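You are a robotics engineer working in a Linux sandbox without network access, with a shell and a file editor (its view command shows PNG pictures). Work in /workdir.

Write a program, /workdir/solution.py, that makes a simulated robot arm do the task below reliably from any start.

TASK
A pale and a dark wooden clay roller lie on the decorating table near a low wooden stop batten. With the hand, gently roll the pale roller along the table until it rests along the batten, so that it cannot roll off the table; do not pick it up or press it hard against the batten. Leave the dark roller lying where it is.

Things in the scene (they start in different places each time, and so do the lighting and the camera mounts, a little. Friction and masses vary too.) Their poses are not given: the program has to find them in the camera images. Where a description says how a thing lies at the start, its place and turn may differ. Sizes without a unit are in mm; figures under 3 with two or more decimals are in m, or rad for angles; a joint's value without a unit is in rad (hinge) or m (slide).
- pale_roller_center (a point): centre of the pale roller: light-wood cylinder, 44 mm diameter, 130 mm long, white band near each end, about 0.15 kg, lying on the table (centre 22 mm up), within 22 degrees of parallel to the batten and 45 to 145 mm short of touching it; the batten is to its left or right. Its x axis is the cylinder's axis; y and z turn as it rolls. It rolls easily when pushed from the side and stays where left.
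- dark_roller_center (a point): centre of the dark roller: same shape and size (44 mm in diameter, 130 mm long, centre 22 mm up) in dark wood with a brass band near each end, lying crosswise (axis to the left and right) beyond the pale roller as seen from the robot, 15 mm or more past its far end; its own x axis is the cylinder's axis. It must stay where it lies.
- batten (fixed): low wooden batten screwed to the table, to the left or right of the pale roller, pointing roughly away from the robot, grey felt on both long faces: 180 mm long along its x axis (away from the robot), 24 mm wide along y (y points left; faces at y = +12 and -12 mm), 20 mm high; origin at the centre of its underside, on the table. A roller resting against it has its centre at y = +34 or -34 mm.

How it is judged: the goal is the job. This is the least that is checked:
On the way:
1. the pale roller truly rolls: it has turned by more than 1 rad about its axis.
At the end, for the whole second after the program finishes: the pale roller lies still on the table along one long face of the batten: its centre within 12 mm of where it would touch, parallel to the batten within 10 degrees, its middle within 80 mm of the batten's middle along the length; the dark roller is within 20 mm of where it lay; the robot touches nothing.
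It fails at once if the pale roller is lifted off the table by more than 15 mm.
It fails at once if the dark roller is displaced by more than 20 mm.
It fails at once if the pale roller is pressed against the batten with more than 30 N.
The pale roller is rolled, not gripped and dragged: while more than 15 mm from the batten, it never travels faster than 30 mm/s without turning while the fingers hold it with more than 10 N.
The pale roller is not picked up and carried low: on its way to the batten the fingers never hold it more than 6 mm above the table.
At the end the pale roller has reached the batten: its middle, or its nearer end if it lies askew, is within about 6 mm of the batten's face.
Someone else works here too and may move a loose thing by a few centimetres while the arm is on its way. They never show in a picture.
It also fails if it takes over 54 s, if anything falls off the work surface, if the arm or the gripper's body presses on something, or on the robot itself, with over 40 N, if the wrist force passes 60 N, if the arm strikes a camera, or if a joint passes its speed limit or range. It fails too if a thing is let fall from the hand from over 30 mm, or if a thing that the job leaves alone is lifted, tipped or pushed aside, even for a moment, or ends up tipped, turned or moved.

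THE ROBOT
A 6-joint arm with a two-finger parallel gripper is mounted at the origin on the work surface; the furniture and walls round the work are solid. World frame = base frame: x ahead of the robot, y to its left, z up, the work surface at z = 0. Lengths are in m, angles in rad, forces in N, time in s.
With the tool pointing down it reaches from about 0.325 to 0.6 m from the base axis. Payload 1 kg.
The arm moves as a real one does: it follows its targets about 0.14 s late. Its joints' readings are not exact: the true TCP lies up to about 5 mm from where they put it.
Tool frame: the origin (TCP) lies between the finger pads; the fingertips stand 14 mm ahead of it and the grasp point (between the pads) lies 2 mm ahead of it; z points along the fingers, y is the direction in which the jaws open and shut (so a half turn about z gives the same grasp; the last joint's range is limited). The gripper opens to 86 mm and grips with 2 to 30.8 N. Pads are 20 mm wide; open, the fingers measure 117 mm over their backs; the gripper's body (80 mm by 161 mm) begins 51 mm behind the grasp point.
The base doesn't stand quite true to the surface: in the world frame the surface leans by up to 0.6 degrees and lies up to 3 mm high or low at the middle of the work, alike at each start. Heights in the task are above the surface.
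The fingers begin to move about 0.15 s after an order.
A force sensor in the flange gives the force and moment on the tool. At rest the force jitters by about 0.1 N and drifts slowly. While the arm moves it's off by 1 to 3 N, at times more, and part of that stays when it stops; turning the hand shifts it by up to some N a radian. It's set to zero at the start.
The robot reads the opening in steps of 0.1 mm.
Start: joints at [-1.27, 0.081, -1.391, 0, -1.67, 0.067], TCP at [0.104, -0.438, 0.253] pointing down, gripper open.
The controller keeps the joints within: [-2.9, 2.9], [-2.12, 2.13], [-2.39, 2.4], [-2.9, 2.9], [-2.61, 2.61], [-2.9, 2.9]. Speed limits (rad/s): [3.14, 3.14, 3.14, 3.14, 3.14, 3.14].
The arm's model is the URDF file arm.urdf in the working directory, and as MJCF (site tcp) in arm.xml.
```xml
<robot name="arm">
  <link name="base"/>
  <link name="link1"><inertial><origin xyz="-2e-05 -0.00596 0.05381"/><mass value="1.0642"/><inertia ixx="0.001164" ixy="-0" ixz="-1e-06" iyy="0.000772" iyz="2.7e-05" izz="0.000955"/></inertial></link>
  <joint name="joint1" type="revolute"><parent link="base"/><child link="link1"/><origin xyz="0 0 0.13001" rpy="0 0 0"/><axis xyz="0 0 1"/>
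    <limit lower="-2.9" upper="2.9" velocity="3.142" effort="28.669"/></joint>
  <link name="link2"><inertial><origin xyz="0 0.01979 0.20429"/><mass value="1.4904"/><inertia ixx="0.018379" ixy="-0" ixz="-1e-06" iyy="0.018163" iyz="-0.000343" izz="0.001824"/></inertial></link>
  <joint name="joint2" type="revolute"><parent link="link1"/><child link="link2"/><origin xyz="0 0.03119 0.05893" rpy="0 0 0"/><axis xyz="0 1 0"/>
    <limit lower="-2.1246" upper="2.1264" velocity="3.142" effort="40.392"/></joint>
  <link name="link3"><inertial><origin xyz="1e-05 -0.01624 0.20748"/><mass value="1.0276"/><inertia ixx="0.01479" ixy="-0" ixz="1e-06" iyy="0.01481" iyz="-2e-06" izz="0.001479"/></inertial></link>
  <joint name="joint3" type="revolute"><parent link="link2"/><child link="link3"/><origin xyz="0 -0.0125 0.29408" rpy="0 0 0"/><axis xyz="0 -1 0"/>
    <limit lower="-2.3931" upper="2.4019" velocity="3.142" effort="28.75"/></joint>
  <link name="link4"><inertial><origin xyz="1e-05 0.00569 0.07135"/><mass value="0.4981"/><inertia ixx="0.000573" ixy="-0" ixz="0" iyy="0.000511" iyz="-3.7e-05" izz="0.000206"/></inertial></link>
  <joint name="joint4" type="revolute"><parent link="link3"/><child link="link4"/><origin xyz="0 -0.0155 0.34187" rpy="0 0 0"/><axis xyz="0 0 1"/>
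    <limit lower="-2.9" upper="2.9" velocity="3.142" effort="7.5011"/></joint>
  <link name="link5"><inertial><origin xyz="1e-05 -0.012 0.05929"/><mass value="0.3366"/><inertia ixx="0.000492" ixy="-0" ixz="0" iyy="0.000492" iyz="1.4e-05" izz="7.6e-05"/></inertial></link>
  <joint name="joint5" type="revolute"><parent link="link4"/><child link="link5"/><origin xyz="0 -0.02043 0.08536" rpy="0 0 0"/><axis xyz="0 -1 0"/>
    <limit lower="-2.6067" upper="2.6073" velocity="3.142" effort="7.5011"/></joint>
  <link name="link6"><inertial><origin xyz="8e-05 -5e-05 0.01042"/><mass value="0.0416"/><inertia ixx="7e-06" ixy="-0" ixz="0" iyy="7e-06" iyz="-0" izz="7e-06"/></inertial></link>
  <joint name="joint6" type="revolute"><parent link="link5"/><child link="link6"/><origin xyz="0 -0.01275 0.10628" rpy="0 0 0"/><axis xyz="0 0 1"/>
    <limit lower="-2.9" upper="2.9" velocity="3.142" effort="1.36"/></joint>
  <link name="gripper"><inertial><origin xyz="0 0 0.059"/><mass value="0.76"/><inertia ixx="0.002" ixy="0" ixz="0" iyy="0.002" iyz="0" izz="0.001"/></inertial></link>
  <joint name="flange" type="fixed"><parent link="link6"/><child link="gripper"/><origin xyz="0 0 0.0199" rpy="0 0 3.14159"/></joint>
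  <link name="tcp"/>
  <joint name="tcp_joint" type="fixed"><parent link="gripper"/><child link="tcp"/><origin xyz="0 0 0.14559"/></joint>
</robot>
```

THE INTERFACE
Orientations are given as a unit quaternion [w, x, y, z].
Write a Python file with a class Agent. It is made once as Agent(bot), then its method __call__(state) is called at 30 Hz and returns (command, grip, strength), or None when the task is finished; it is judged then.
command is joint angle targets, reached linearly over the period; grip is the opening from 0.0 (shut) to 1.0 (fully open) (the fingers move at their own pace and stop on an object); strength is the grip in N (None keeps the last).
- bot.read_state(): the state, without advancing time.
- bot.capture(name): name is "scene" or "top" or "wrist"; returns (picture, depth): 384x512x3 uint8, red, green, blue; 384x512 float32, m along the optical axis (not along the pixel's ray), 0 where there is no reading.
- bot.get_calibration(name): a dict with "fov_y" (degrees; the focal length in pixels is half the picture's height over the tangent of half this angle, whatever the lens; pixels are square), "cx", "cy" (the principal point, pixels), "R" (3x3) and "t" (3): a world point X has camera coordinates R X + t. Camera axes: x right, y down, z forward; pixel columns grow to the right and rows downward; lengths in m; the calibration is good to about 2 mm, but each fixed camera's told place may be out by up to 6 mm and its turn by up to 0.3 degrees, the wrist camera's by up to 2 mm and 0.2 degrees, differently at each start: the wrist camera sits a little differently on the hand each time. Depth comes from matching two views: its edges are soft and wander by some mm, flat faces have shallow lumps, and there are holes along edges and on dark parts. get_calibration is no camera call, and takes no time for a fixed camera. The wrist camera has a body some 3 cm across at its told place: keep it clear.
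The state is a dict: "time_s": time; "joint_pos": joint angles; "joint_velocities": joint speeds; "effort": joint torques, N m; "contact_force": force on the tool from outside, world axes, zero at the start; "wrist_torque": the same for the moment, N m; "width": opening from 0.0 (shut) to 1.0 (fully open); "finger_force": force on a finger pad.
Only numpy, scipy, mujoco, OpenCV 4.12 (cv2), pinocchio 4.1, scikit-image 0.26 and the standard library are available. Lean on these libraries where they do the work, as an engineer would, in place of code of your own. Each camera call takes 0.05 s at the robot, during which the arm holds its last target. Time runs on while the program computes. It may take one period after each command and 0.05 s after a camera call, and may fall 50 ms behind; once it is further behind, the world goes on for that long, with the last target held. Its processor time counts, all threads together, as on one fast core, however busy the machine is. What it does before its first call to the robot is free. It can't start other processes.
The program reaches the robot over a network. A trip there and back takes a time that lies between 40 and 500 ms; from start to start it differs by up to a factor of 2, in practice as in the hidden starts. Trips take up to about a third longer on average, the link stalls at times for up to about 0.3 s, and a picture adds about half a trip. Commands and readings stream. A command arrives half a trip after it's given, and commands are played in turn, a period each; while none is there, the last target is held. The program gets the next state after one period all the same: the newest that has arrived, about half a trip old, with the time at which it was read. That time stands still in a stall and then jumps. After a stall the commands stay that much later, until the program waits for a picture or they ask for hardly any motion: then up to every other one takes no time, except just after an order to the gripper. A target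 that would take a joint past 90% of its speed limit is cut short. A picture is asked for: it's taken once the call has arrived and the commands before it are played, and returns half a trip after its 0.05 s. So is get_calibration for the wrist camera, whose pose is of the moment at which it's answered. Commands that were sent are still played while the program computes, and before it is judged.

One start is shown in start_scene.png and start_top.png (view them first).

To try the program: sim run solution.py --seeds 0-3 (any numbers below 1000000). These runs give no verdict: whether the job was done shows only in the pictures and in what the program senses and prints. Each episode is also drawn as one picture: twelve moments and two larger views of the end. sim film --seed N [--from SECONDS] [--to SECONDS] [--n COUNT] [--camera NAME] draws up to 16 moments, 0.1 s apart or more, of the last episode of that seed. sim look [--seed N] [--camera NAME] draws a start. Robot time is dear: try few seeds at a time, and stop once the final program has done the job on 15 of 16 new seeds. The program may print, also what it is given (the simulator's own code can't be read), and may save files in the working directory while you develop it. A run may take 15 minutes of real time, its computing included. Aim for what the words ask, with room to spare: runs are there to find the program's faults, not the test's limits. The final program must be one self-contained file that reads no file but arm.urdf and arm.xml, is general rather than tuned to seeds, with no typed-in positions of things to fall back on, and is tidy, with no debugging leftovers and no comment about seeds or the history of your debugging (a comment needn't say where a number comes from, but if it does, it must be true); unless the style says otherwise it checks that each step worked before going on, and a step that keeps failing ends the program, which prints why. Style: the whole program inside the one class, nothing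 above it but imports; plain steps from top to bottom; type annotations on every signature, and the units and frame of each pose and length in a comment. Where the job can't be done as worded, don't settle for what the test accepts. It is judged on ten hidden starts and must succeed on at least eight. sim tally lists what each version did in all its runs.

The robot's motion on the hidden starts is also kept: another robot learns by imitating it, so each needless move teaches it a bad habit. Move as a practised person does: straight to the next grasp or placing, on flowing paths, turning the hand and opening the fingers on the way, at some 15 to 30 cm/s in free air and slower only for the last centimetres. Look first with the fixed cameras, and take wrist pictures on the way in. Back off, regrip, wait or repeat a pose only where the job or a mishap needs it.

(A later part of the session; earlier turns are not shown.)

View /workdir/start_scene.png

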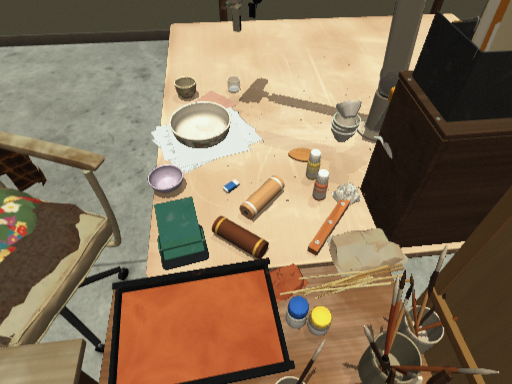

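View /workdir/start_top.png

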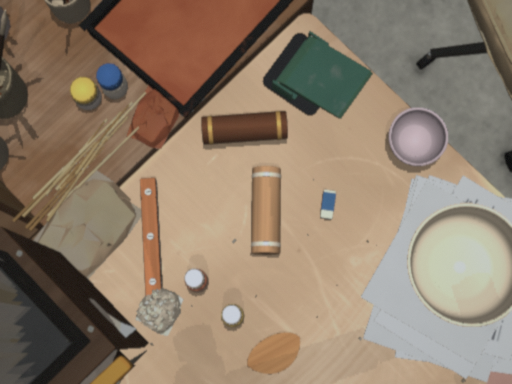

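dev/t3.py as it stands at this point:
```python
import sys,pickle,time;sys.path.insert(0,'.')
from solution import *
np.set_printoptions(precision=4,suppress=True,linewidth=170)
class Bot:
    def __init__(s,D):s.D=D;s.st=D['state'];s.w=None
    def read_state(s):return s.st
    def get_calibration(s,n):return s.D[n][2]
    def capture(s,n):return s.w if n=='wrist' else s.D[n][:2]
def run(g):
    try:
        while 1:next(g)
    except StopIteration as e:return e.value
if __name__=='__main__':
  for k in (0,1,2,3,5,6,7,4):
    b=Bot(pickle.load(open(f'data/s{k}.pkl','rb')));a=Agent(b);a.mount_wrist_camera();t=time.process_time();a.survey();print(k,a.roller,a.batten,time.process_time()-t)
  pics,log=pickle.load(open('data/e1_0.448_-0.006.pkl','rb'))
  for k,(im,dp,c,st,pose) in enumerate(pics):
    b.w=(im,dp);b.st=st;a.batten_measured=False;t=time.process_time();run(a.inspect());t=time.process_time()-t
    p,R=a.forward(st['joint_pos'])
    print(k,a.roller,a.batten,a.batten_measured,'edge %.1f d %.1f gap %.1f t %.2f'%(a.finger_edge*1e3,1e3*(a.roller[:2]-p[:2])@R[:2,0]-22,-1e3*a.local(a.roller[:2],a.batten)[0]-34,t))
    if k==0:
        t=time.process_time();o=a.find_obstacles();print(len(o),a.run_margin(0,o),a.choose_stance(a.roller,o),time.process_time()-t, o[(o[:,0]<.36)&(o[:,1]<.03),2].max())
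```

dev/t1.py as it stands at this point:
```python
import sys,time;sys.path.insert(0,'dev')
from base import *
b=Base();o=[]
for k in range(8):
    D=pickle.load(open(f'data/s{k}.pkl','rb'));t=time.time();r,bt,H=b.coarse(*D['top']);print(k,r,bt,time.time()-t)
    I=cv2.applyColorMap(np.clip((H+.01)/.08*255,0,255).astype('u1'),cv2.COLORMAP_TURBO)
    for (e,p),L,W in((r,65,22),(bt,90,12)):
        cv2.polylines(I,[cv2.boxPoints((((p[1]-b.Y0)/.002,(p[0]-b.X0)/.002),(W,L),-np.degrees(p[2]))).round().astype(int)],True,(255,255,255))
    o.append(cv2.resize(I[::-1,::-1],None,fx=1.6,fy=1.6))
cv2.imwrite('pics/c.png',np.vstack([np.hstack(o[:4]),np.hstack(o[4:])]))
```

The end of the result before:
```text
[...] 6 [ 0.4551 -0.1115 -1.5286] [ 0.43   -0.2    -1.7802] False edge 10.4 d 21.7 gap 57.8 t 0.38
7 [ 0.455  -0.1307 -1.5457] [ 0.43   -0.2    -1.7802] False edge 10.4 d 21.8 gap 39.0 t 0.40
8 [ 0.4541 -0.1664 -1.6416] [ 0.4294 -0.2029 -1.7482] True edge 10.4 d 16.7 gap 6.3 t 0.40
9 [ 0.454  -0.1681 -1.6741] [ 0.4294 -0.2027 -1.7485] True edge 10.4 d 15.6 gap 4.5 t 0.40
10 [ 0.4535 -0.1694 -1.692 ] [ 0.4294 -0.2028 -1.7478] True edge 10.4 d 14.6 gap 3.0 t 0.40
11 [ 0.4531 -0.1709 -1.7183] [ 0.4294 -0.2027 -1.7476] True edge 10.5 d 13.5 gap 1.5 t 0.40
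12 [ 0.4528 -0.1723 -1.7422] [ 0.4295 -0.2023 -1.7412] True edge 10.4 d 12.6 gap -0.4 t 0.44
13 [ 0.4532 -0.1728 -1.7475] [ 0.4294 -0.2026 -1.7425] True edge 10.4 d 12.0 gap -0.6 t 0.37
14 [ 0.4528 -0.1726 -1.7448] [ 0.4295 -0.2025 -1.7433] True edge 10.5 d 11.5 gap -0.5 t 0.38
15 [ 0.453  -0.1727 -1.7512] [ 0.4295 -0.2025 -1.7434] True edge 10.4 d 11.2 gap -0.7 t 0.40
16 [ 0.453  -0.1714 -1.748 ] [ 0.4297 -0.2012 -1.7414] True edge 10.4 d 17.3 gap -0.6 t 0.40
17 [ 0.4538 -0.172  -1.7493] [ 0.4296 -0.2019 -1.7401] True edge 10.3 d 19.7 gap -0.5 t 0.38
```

```bash
cd /workdir; cat > dev/prof.py <<'E'
import sys;sys.path.insert(0,'dev')
from t3 import *
import cProfile,pstats
b=Bot(pickle.load(open(f'data/s4.pkl','rb')));a=Agent(b);a.mount_wrist_camera()
pics,log=pickle.load(open('data/e1_0.448_-0.006.pkl','rb'));im,dp,c,st,pose=pics[0];b.w=(im,dp);b.st=st
for f in('a.survey()','run(a.inspect())'):
    t=time.process_time();cProfile.run(f,'/tmp/p');print(time.process_time()-t);pstats.Stats('/tmp/p').sort_stats('tottime').print_stats(9)
E
python dev/prof.py | grep -v '^$' | cut -c1-150; OMP_NUM_THREADS=1 OPENBLAS_NUM_THREADS=1 python dev/prof.py | grep '^0\.'
```

```text
0.588771457
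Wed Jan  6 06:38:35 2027    /tmp/p
         2218 function calls in 0.280 seconds
   Ordered by: internal time
   List reduced from 144 to 9 due to restriction <9>
   ncalls  tottime  percall  cumtime  percall filename:lineno(function)
       84    0.221    0.003    0.221    0.003 {filter2D}
       63    0.013    0.000    0.013    0.000 {method 'reduce' of 'numpy.ufunc' objects}
        2    0.008    0.004    0.023    0.011 /workdir/solution.py:430(raster)
        1    0.008    0.008    0.280    0.280 /workdir/solution.py:269(survey)
        2    0.007    0.004    0.234    0.117 /workdir/solution.py:400(match)
        2    0.004    0.002    0.004    0.002 {method 'at' of 'numpy.ufunc' objects}
        2    0.003    0.002    0.003    0.002 {built-in method scipy.ndimage._nd_image.euclidean_feature_transform}
        1    0.002    0.002    0.004    0.004 /workdir/solution.py:420(fit_table)
       44    0.002    0.000    0.002    0.000 /workdir/solution.py:460(local)
0.3644503720000001
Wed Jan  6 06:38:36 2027    /tmp/p
         4929 function calls (4875 primitive calls) in 0.104 seconds
   Ordered by: internal time
   List reduced from 310 to 9 due to restriction <9>
   ncalls  tottime  percall  cumtime  percall filename:lineno(function)
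       26    0.042    0.002    0.042    0.002 {filter2D}
      289    0.013    0.000    0.014    0.000 /workdir/solution.py:338(<lambda>)
        2    0.009    0.004    0.009    0.004 {built-in method scipy.ndimage._nd_image.euclidean_feature_transform}
        5    0.007    0.001    0.033    0.007 /workdir/solution.py:306(look)
      384    0.006    0.000    0.006    0.000 {method 'reduce' of 'numpy.ufunc' objects}
        1    0.004    0.004    0.011    0.011 /workdir/solution.py:430(raster)
        1    0.003    0.003    0.003    0.003 {method 'at' of 'numpy.ufunc' objects}
        1    0.002    0.002    0.004    0.004 /workdir/solution.py:420(fit_table)
       40    0.002    0.000    0.002    0.000 /workdir/solution.py:460(local)
0.287500531
0.10628905099999997
```

```bash
cd /workdir; cat > dev/wrap.py <<'E'

import pickle
_A=Agent
class _Bot:
    def __init__(s,b):s.b=b;s.caps=[];s.cal={}
    def read_state(s):return s.b.read_state()
    def get_calibration(s,n):s.cal[n]=s.b.get_calibration(n);return s.cal[n]
    def capture(s,n):r=s.b.capture(n);s.caps.append((n,r,s.b.read_state()));return r
class Agent(_A):
    def __init__(s,bot):
        np.set_printoptions(precision=4,suppress=True,linewidth=170);s.log=[];s.st0=bot.read_state();super().__init__(_Bot(bot))
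    def __call__(s,st):
        c=super().__call__(st);s.log.append((st,s.pose.copy()))
        if c is None or len(s.log)%90==0:pickle.dump((s.st0,s.bot.cal,s.bot.caps,s.log),open(f'/workdir/data/r_{s.tag}.pkl','wb'))
        return c
    def survey(s):
        s.tag='x';super().survey();s.tag='%d_%d_%d'%(s.roller[0]*1e3,s.roller[1]*1e3,s.batten[1]*1e3);print(s.tag,'top',s.roller,s.batten)
    def inspect(s):
        yield from super().inspect()
        a,l=s.local(s.roller[:2],s.batten)
        print('t%.1f'%s.state['time_s'],s.roller,s.batten,s.batten_measured,'edge %.1f gap %.1f along %.0f skew %.1f'%(s.finger_edge*1e3,-a*1e3-34,l*1e3,np.degrees(s.roller[2]-s.batten[2])))
    def choose_turn(s,o):
        print(' margin %.1f'%(1e3*s.run_margin(0,o)),np.array(s.choose_stance(s.roller,o)));t=super().choose_turn(o)
        if t:print(' TURN %.0f -> %.1f'%(np.degrees(t),1e3*s.run_margin(t,o)))
        return t
    def move(s,*a,**k):
        r=yield from super().move(*a,**k)
        if not r:print(' GUARD',s.pose,s.state['contact_force'])
        return r
E
cat > dev/go.sh <<'E'
cd /workdir; cat solution.py dev/wrap.py > dev/w.py; sim run dev/w.py --seeds $1
E
sh dev/go.sh 0-2
```

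```text
seed 0: ran (10.57 s, 0.5 s of it while the program computed)
  peaks (forces smoothed over 0.04 s; joint_speed as a share of its limit): {'wrist_N': 1.5, 'joint_speed': 0.25}
  printed:
    480_-49_-154 top [ 0.48   -0.05   -1.3614] [ 0.444  -0.154  -1.7802]
    t3.6 [ 0.4832 -0.048  -1.3638] [ 0.4457 -0.1535 -1.7757] True edge 9.4 gap 76.9 along 15 skew 23.6
     margin 17.4 [0.0174 0.086  0.     0.011 ]
    t8.6 [ 0.4923 -0.1295 -1.7713] [ 0.4456 -0.154  -1.7702] True edge 9.4 gap -0.7 along 41 skew -0.1
    The pale roller rests along the batten.
seed 1: ran (9.81 s, 0.52 s of it while the program computed)
  peaks (forces smoothed over 0.04 s; joint_speed as a share of its limit): {'wrist_N': 1.29, 'joint_speed': 0.3}
  printed:
    430_-4_72 top [ 0.43   -0.004   1.7802] [0.434  0.072  1.7802]
    t3.7 [ 0.4292 -0.0114  1.8515] [0.4385 0.0618 1.7558] True edge 9.6 gap 36.3 along 23 skew 5.5
     margin 8.7 [0.0121 0.086  0.     0.011 ]
    t7.9 [0.42   0.0229 1.7553] [0.4387 0.0607 1.76  ] True edge 9.6 gap -0.5 along 25 skew -0.3
    The pale roller rests along the batten.
seed 2: ran (10.77 s, 0.49 s of it while the program computed)
  peaks (forces smoothed over 0.04 s; joint_speed as a share of its limit): {'wrist_N': 1.51, 'joint_speed': 0.26}; upsets: ['pale_roller was moved 19 mm at 3.0 s']
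  printed:
    453_-29_-190 top [ 0.454 -0.03  -1.501] [ 0.434  -0.19   -1.7104]
    t3.5 [ 0.4696 -0.037  -1.5837] [ 0.432  -0.1897 -1.7448] True edge 8.9 gap 122.9 along 11 skew 9.2
     margin 20.0 [0.02  0.086 0.    0.011]
    t8.9 [ 0.4645 -0.1626 -1.7393] [ 0.4318 -0.1908 -1.7394] True edge 9.0 gap -0.7 along 27 skew 0.0
    The pale roller rests along the batten.
seed 0 drawn, picture: /workdir/pics/film_13_0.png
seed 1 drawn, picture: /workdir/pics/film_13_1.png
seed 2 drawn, picture: /workdir/pics/film_13_2.png
3 run
```

View /workdir/pics/film_13_0.png

```bash
cd /workdir; sim film --seed 2 --from 5.5 --to 8.5 --n 16 --camera wrist; sh dev/go.sh 3,7,10,12
```

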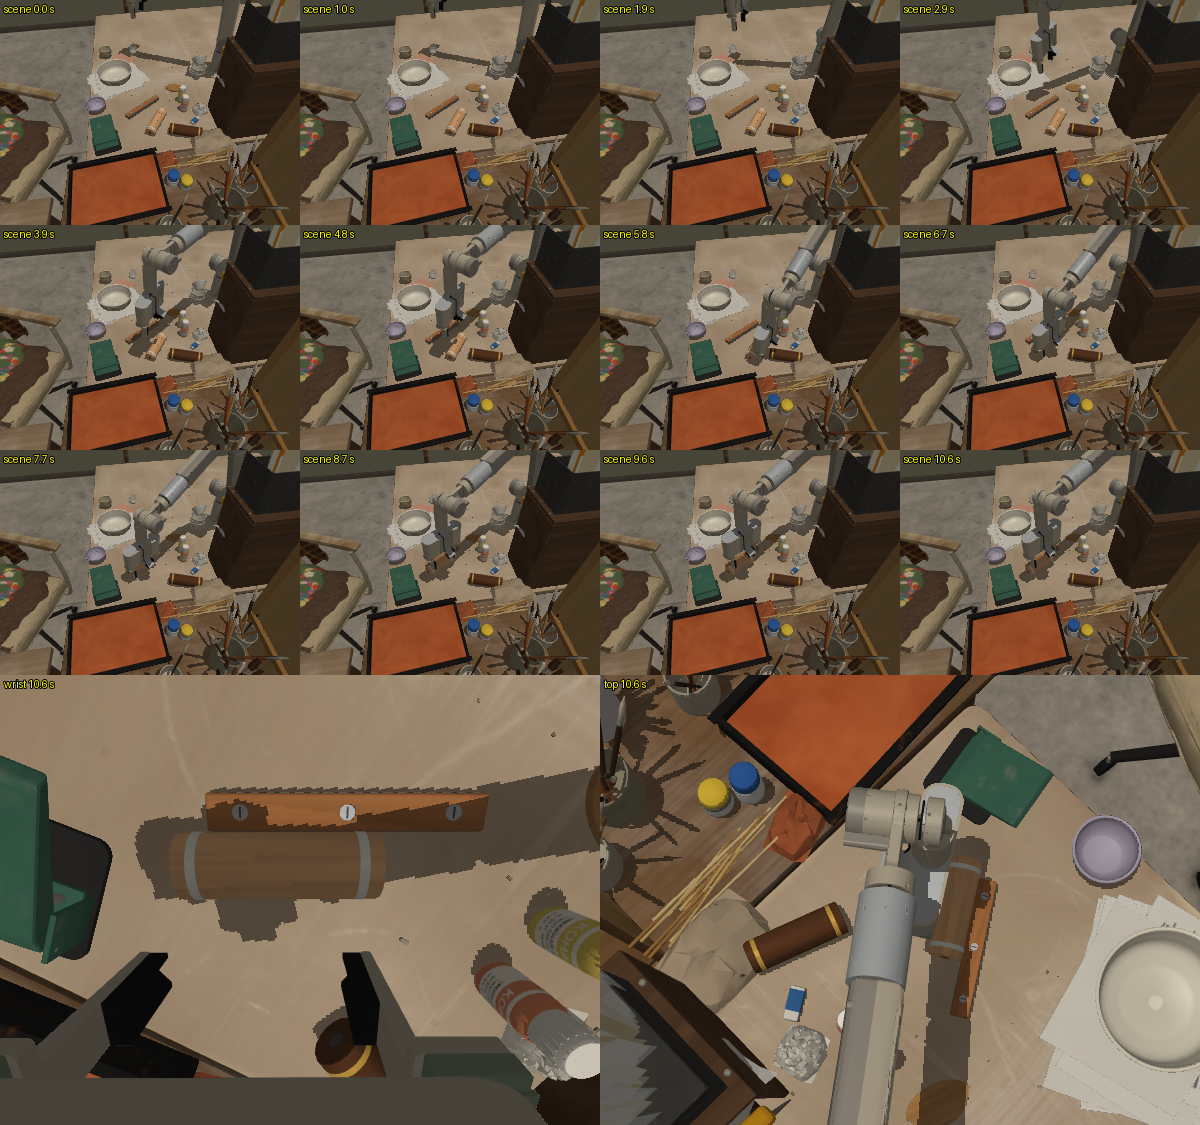

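```text
picture: /workdir/pics/part_0_2.png
seed 3: ran (5.87 s, 0.5 s of it while the program computed)
  peaks (forces smoothed over 0.04 s; joint_speed as a share of its limit): {'wrist_N': 1.22, 'joint_speed': 0.3}; upsets: ['pale_roller was moved 25 mm at 2.7 s']
  printed:
    412_-111_41 top [ 0.412  -0.112   1.6406] [0.45   0.042  1.6406]
    t3.8 [ 0.3981 -0.0841  1.6484] [0.446  0.056  1.6406] False edge 10.7 gap 102.4 along 58 skew 0.4
     margin -22.0 [-0.0109  0.086   0.      0.011 ]
    Stopped: something that must be left alone blocks the roller's way
seed 7: ran (22.77 s, 0.92 s of it while the program computed)
  peaks (forces smoothed over 0.04 s; joint_speed as a share of its limit): {'wrist_N': 1.67, 'joint_speed': 0.47}
  printed:
    459_-142_64 top [ 0.46   -0.142   1.2217] [0.446  0.064  1.3614]
    t3.5 [ 0.4599 -0.1411  1.2154] [0.444  0.064  1.3614] False edge 10.2 gap 163.4 along -58 skew -8.4
     margin -19.4 [0.0118 0.03   0.025  0.011 ]
     TURN 12 -> 4.9
    t8.7 [ 0.459  -0.1418  1.4062] [0.444  0.064  1.3614] False edge 10.2 gap 164.1 along -57 skew 2.6
     margin 3.8 [0.0113 0.086  0.     0.011 ]
     TURN 4 -> 8.3
    t13.6 [ 0.459  -0.142   1.4686] [0.444  0.064  1.3614] False edge 10.2 gap 164.4 along -57 skew 6.1
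     margin 11.5 [0.0181 0.086  0.     0.011 ]
    t20.8 [0.4778 0.0288 1.4566] [0.4447 0.067  1.4458] True edge 10.2 gap -0.3 along -38 skew 0.6
    The pale roller rests along the batten.
seed 10: ran (5.79 s, 0.51 s of it while the program computed)
  peaks (forces smoothed over 0.04 s; joint_speed as a share of its limit): {'wrist_N': 1.26, 'joint_speed': 0.25}
  printed:
    434_-8_-192 top [ 0.434  -0.008  -1.4312] [ 0.44   -0.192  -1.7104]
    t3.7 [ 0.4411 -0.0086 -1.4156] [ 0.444  -0.192  -1.7104] False edge 9.5 gap 147.2 along -28 skew 16.9
     margin -14.6 [-0.0088  0.03    0.025   0.011 ]
    Stopped: something that must be left alone blocks the roller's way
seed 12: ran (16.77 s, 0.89 s of it while the program computed)
  peaks (forces smoothed over 0.04 s; joint_speed as a share of its limit): {'wrist_N': 1.8, 'joint_speed': 0.47}
  printed:
    424_-122_47 top [ 0.424  -0.122   1.2915] [0.462  0.048  1.4312]
    t3.4 [ 0.4259 -0.123   1.2705] [0.464  0.046  1.4312] False edge 10.6 gap 138.6 along 14 skew -9.2
     margin -8.6 [0.0086 0.03   0.     0.011 ]
     TURN 12 -> 6.3
    t8.7 [ 0.4263 -0.1234  1.4619] [0.464  0.046  1.4312] False edge 10.5 gap 139.0 along 14 skew 1.8
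     margin 9.9 [0.0099 0.086  0.     0.011 ]
    t14.9 [0.4415 0.0142 1.4323] [0.464  0.0456 1.4382] True edge 10.6 gap 0.1 along 18 skew -0.3
    The pale roller rests along the batten.
seed 3 drawn, picture: /workdir/pics/film_17_3.png
seed 7 drawn, picture: /workdir/pics/film_17_7.png
seed 10 drawn, picture: /workdir/pics/film_17_10.png
seed 12 drawn, picture: /workdir/pics/film_17_12.png
4 run
```

View /workdir/pics/part_0_2.png

View /workdir/pics/film_17_7.png

```bash
cd /workdir; cat > dev/t4.py <<'E'
import sys,glob;sys.path.insert(0,'dev')
from t3 import *
def replay(f,n=1):
    st0,cal,caps,log=pickle.load(open(f,'rb'))
    b=Bot({'state':st0,'top':caps[0][1]+(cal['top'],),'wrist':(0,0,cal['wrist'])});a=Agent(b);a.mount_wrist_camera();a.survey()
    for nm,pic,st in caps[1:1+n]:
        b.w=pic;b.st=st;run(a.inspect())
    return a,b,caps,log
if __name__=='__main__':
  out=[]
  for t in sys.argv[1:]:
    a,b,caps,log=replay(f'data/r_{t}.pkl');o=a.find_obstacles()
    H=np.full(a.SHAPE,0.);ij=np.round((o[:,:2]-a.CORNER)/a.CELL).astype(int);H[tuple(ij.T)]=o[:,2]
    I=cv2.applyColorMap(np.clip(H/.1*255,0,255).astype('u1'),cv2.COLORMAP_TURBO);I[(H==0)&np.isnan(a.heights)]=0
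    I=cv2.resize(I,None,fx=3,fy=3,interpolation=0)
    for lie,sz in((a.roller,a.ROLLER),(a.resting_lie(a.roller),a.ROLLER),(a.batten,a.BATTEN)):
        c=np.array([a.offset(lie,i*sz[0],j*sz[1])[:2] for i,j in((1,1),(1,-1),(-1,-1),(-1,1))])
        cv2.polylines(I,[(((c-a.CORNER)/a.CELL+.5)*3)[:,::-1].round().astype(int)],True,(255,255,255))
    out.append(np.vstack([I[::-1,::-1][120:,250:762],caps[1][1][0][...,::-1]]))
    print(t,[(d,round(1e3*a.run_margin(np.radians(d),o),1)) for d in range(-24,25,4)])
  cv2.imwrite('pics/c.png',np.hstack(out))
E
python dev/t4.py 412_-111_41 459_-142_64 434_-8_-192 424_-122_47
```

View /workdir/pics/c.png

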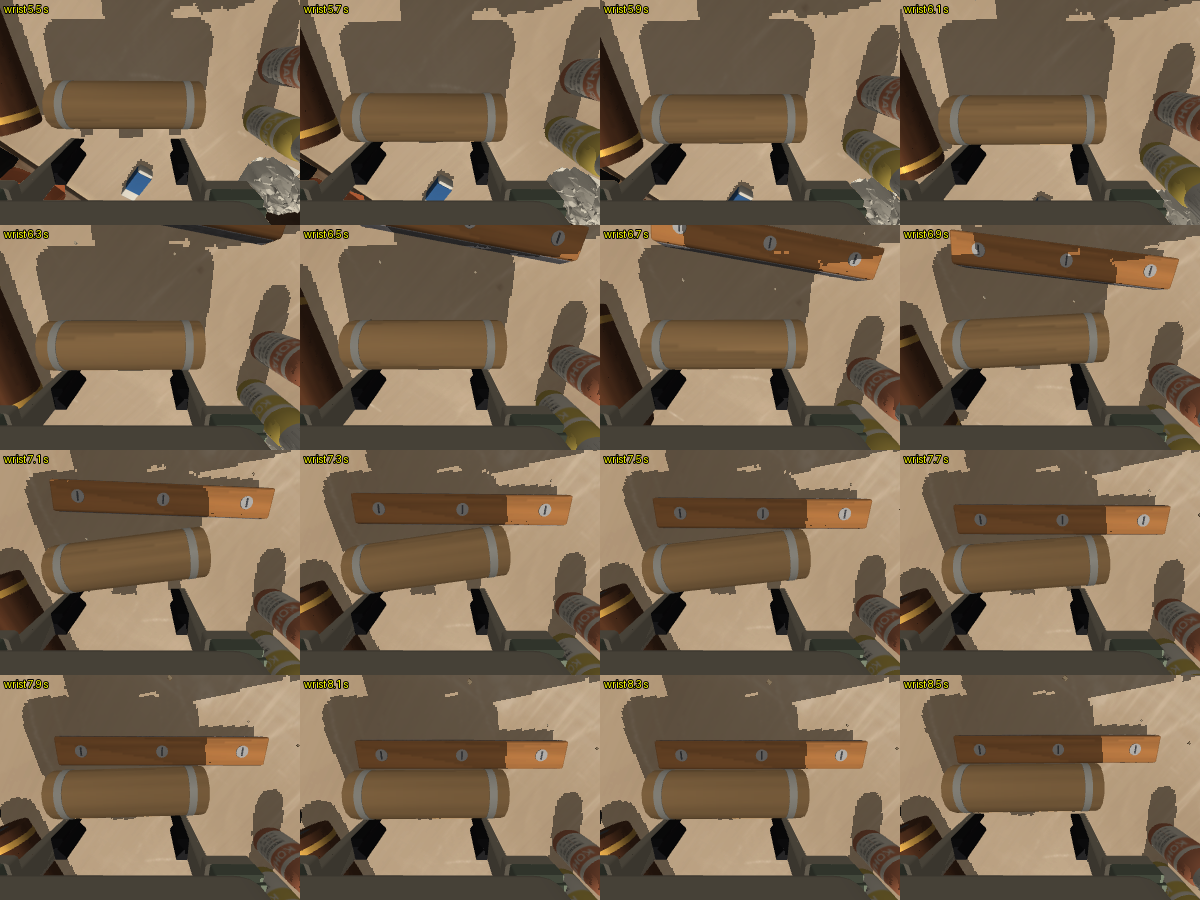

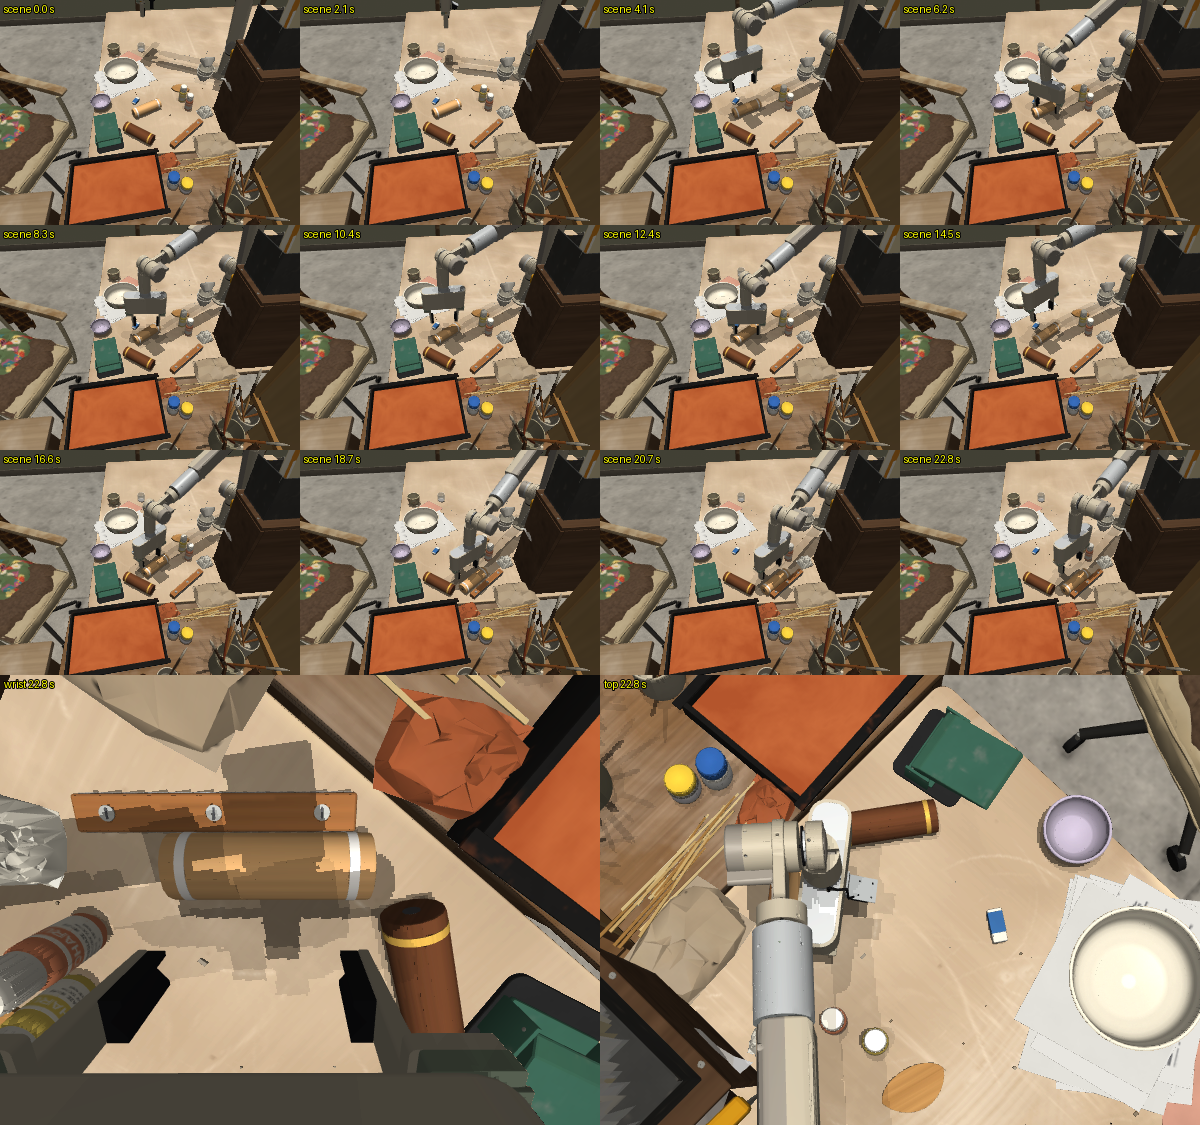

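```text
412_-111_41 [(-24, -22.0), (-20, -21.9), (-16, -21.8), (-12, -21.9), (-8, -22.0), (-4, -21.9), (0, -22.0), (4, -22.0), (8, -22.0), (12, -22.0), (16, -22.0), (20, -22.0), (24, np.float64(-26.1))]
459_-142_64 [(-24, np.float64(-83.7)), (-20, np.float64(-68.4)), (-16, np.float64(-54.2)), (-12, np.float64(-40.8)), (-8, np.float64(-28.1)), (-4, -22.0), (0, -19.4), (4, -9.6), (8, -0.1), (12, 4.9), (16, 4.9), (20, 4.9), (24, 4.9)]
434_-8_-192 [(-24, -14.6), (-20, -14.6), (-16, -14.6), (-12, -14.6), (-8, -14.6), (-4, -14.6), (0, -14.6), (4, -14.6), (8, -20.0), (12, -21.9), (16, -22.0), (20, -22.0), (24, -22.0)]
424_-122_47 [(-24, -22.0), (-20, -22.0), (-16, -22.0), (-12, -21.9), (-8, -21.9), (-4, -17.8), (0, -8.6), (4, -1.3), (8, 5.2), (12, 6.3), (16, 5.6), (20, 5.9), (24, 5.3)]
```

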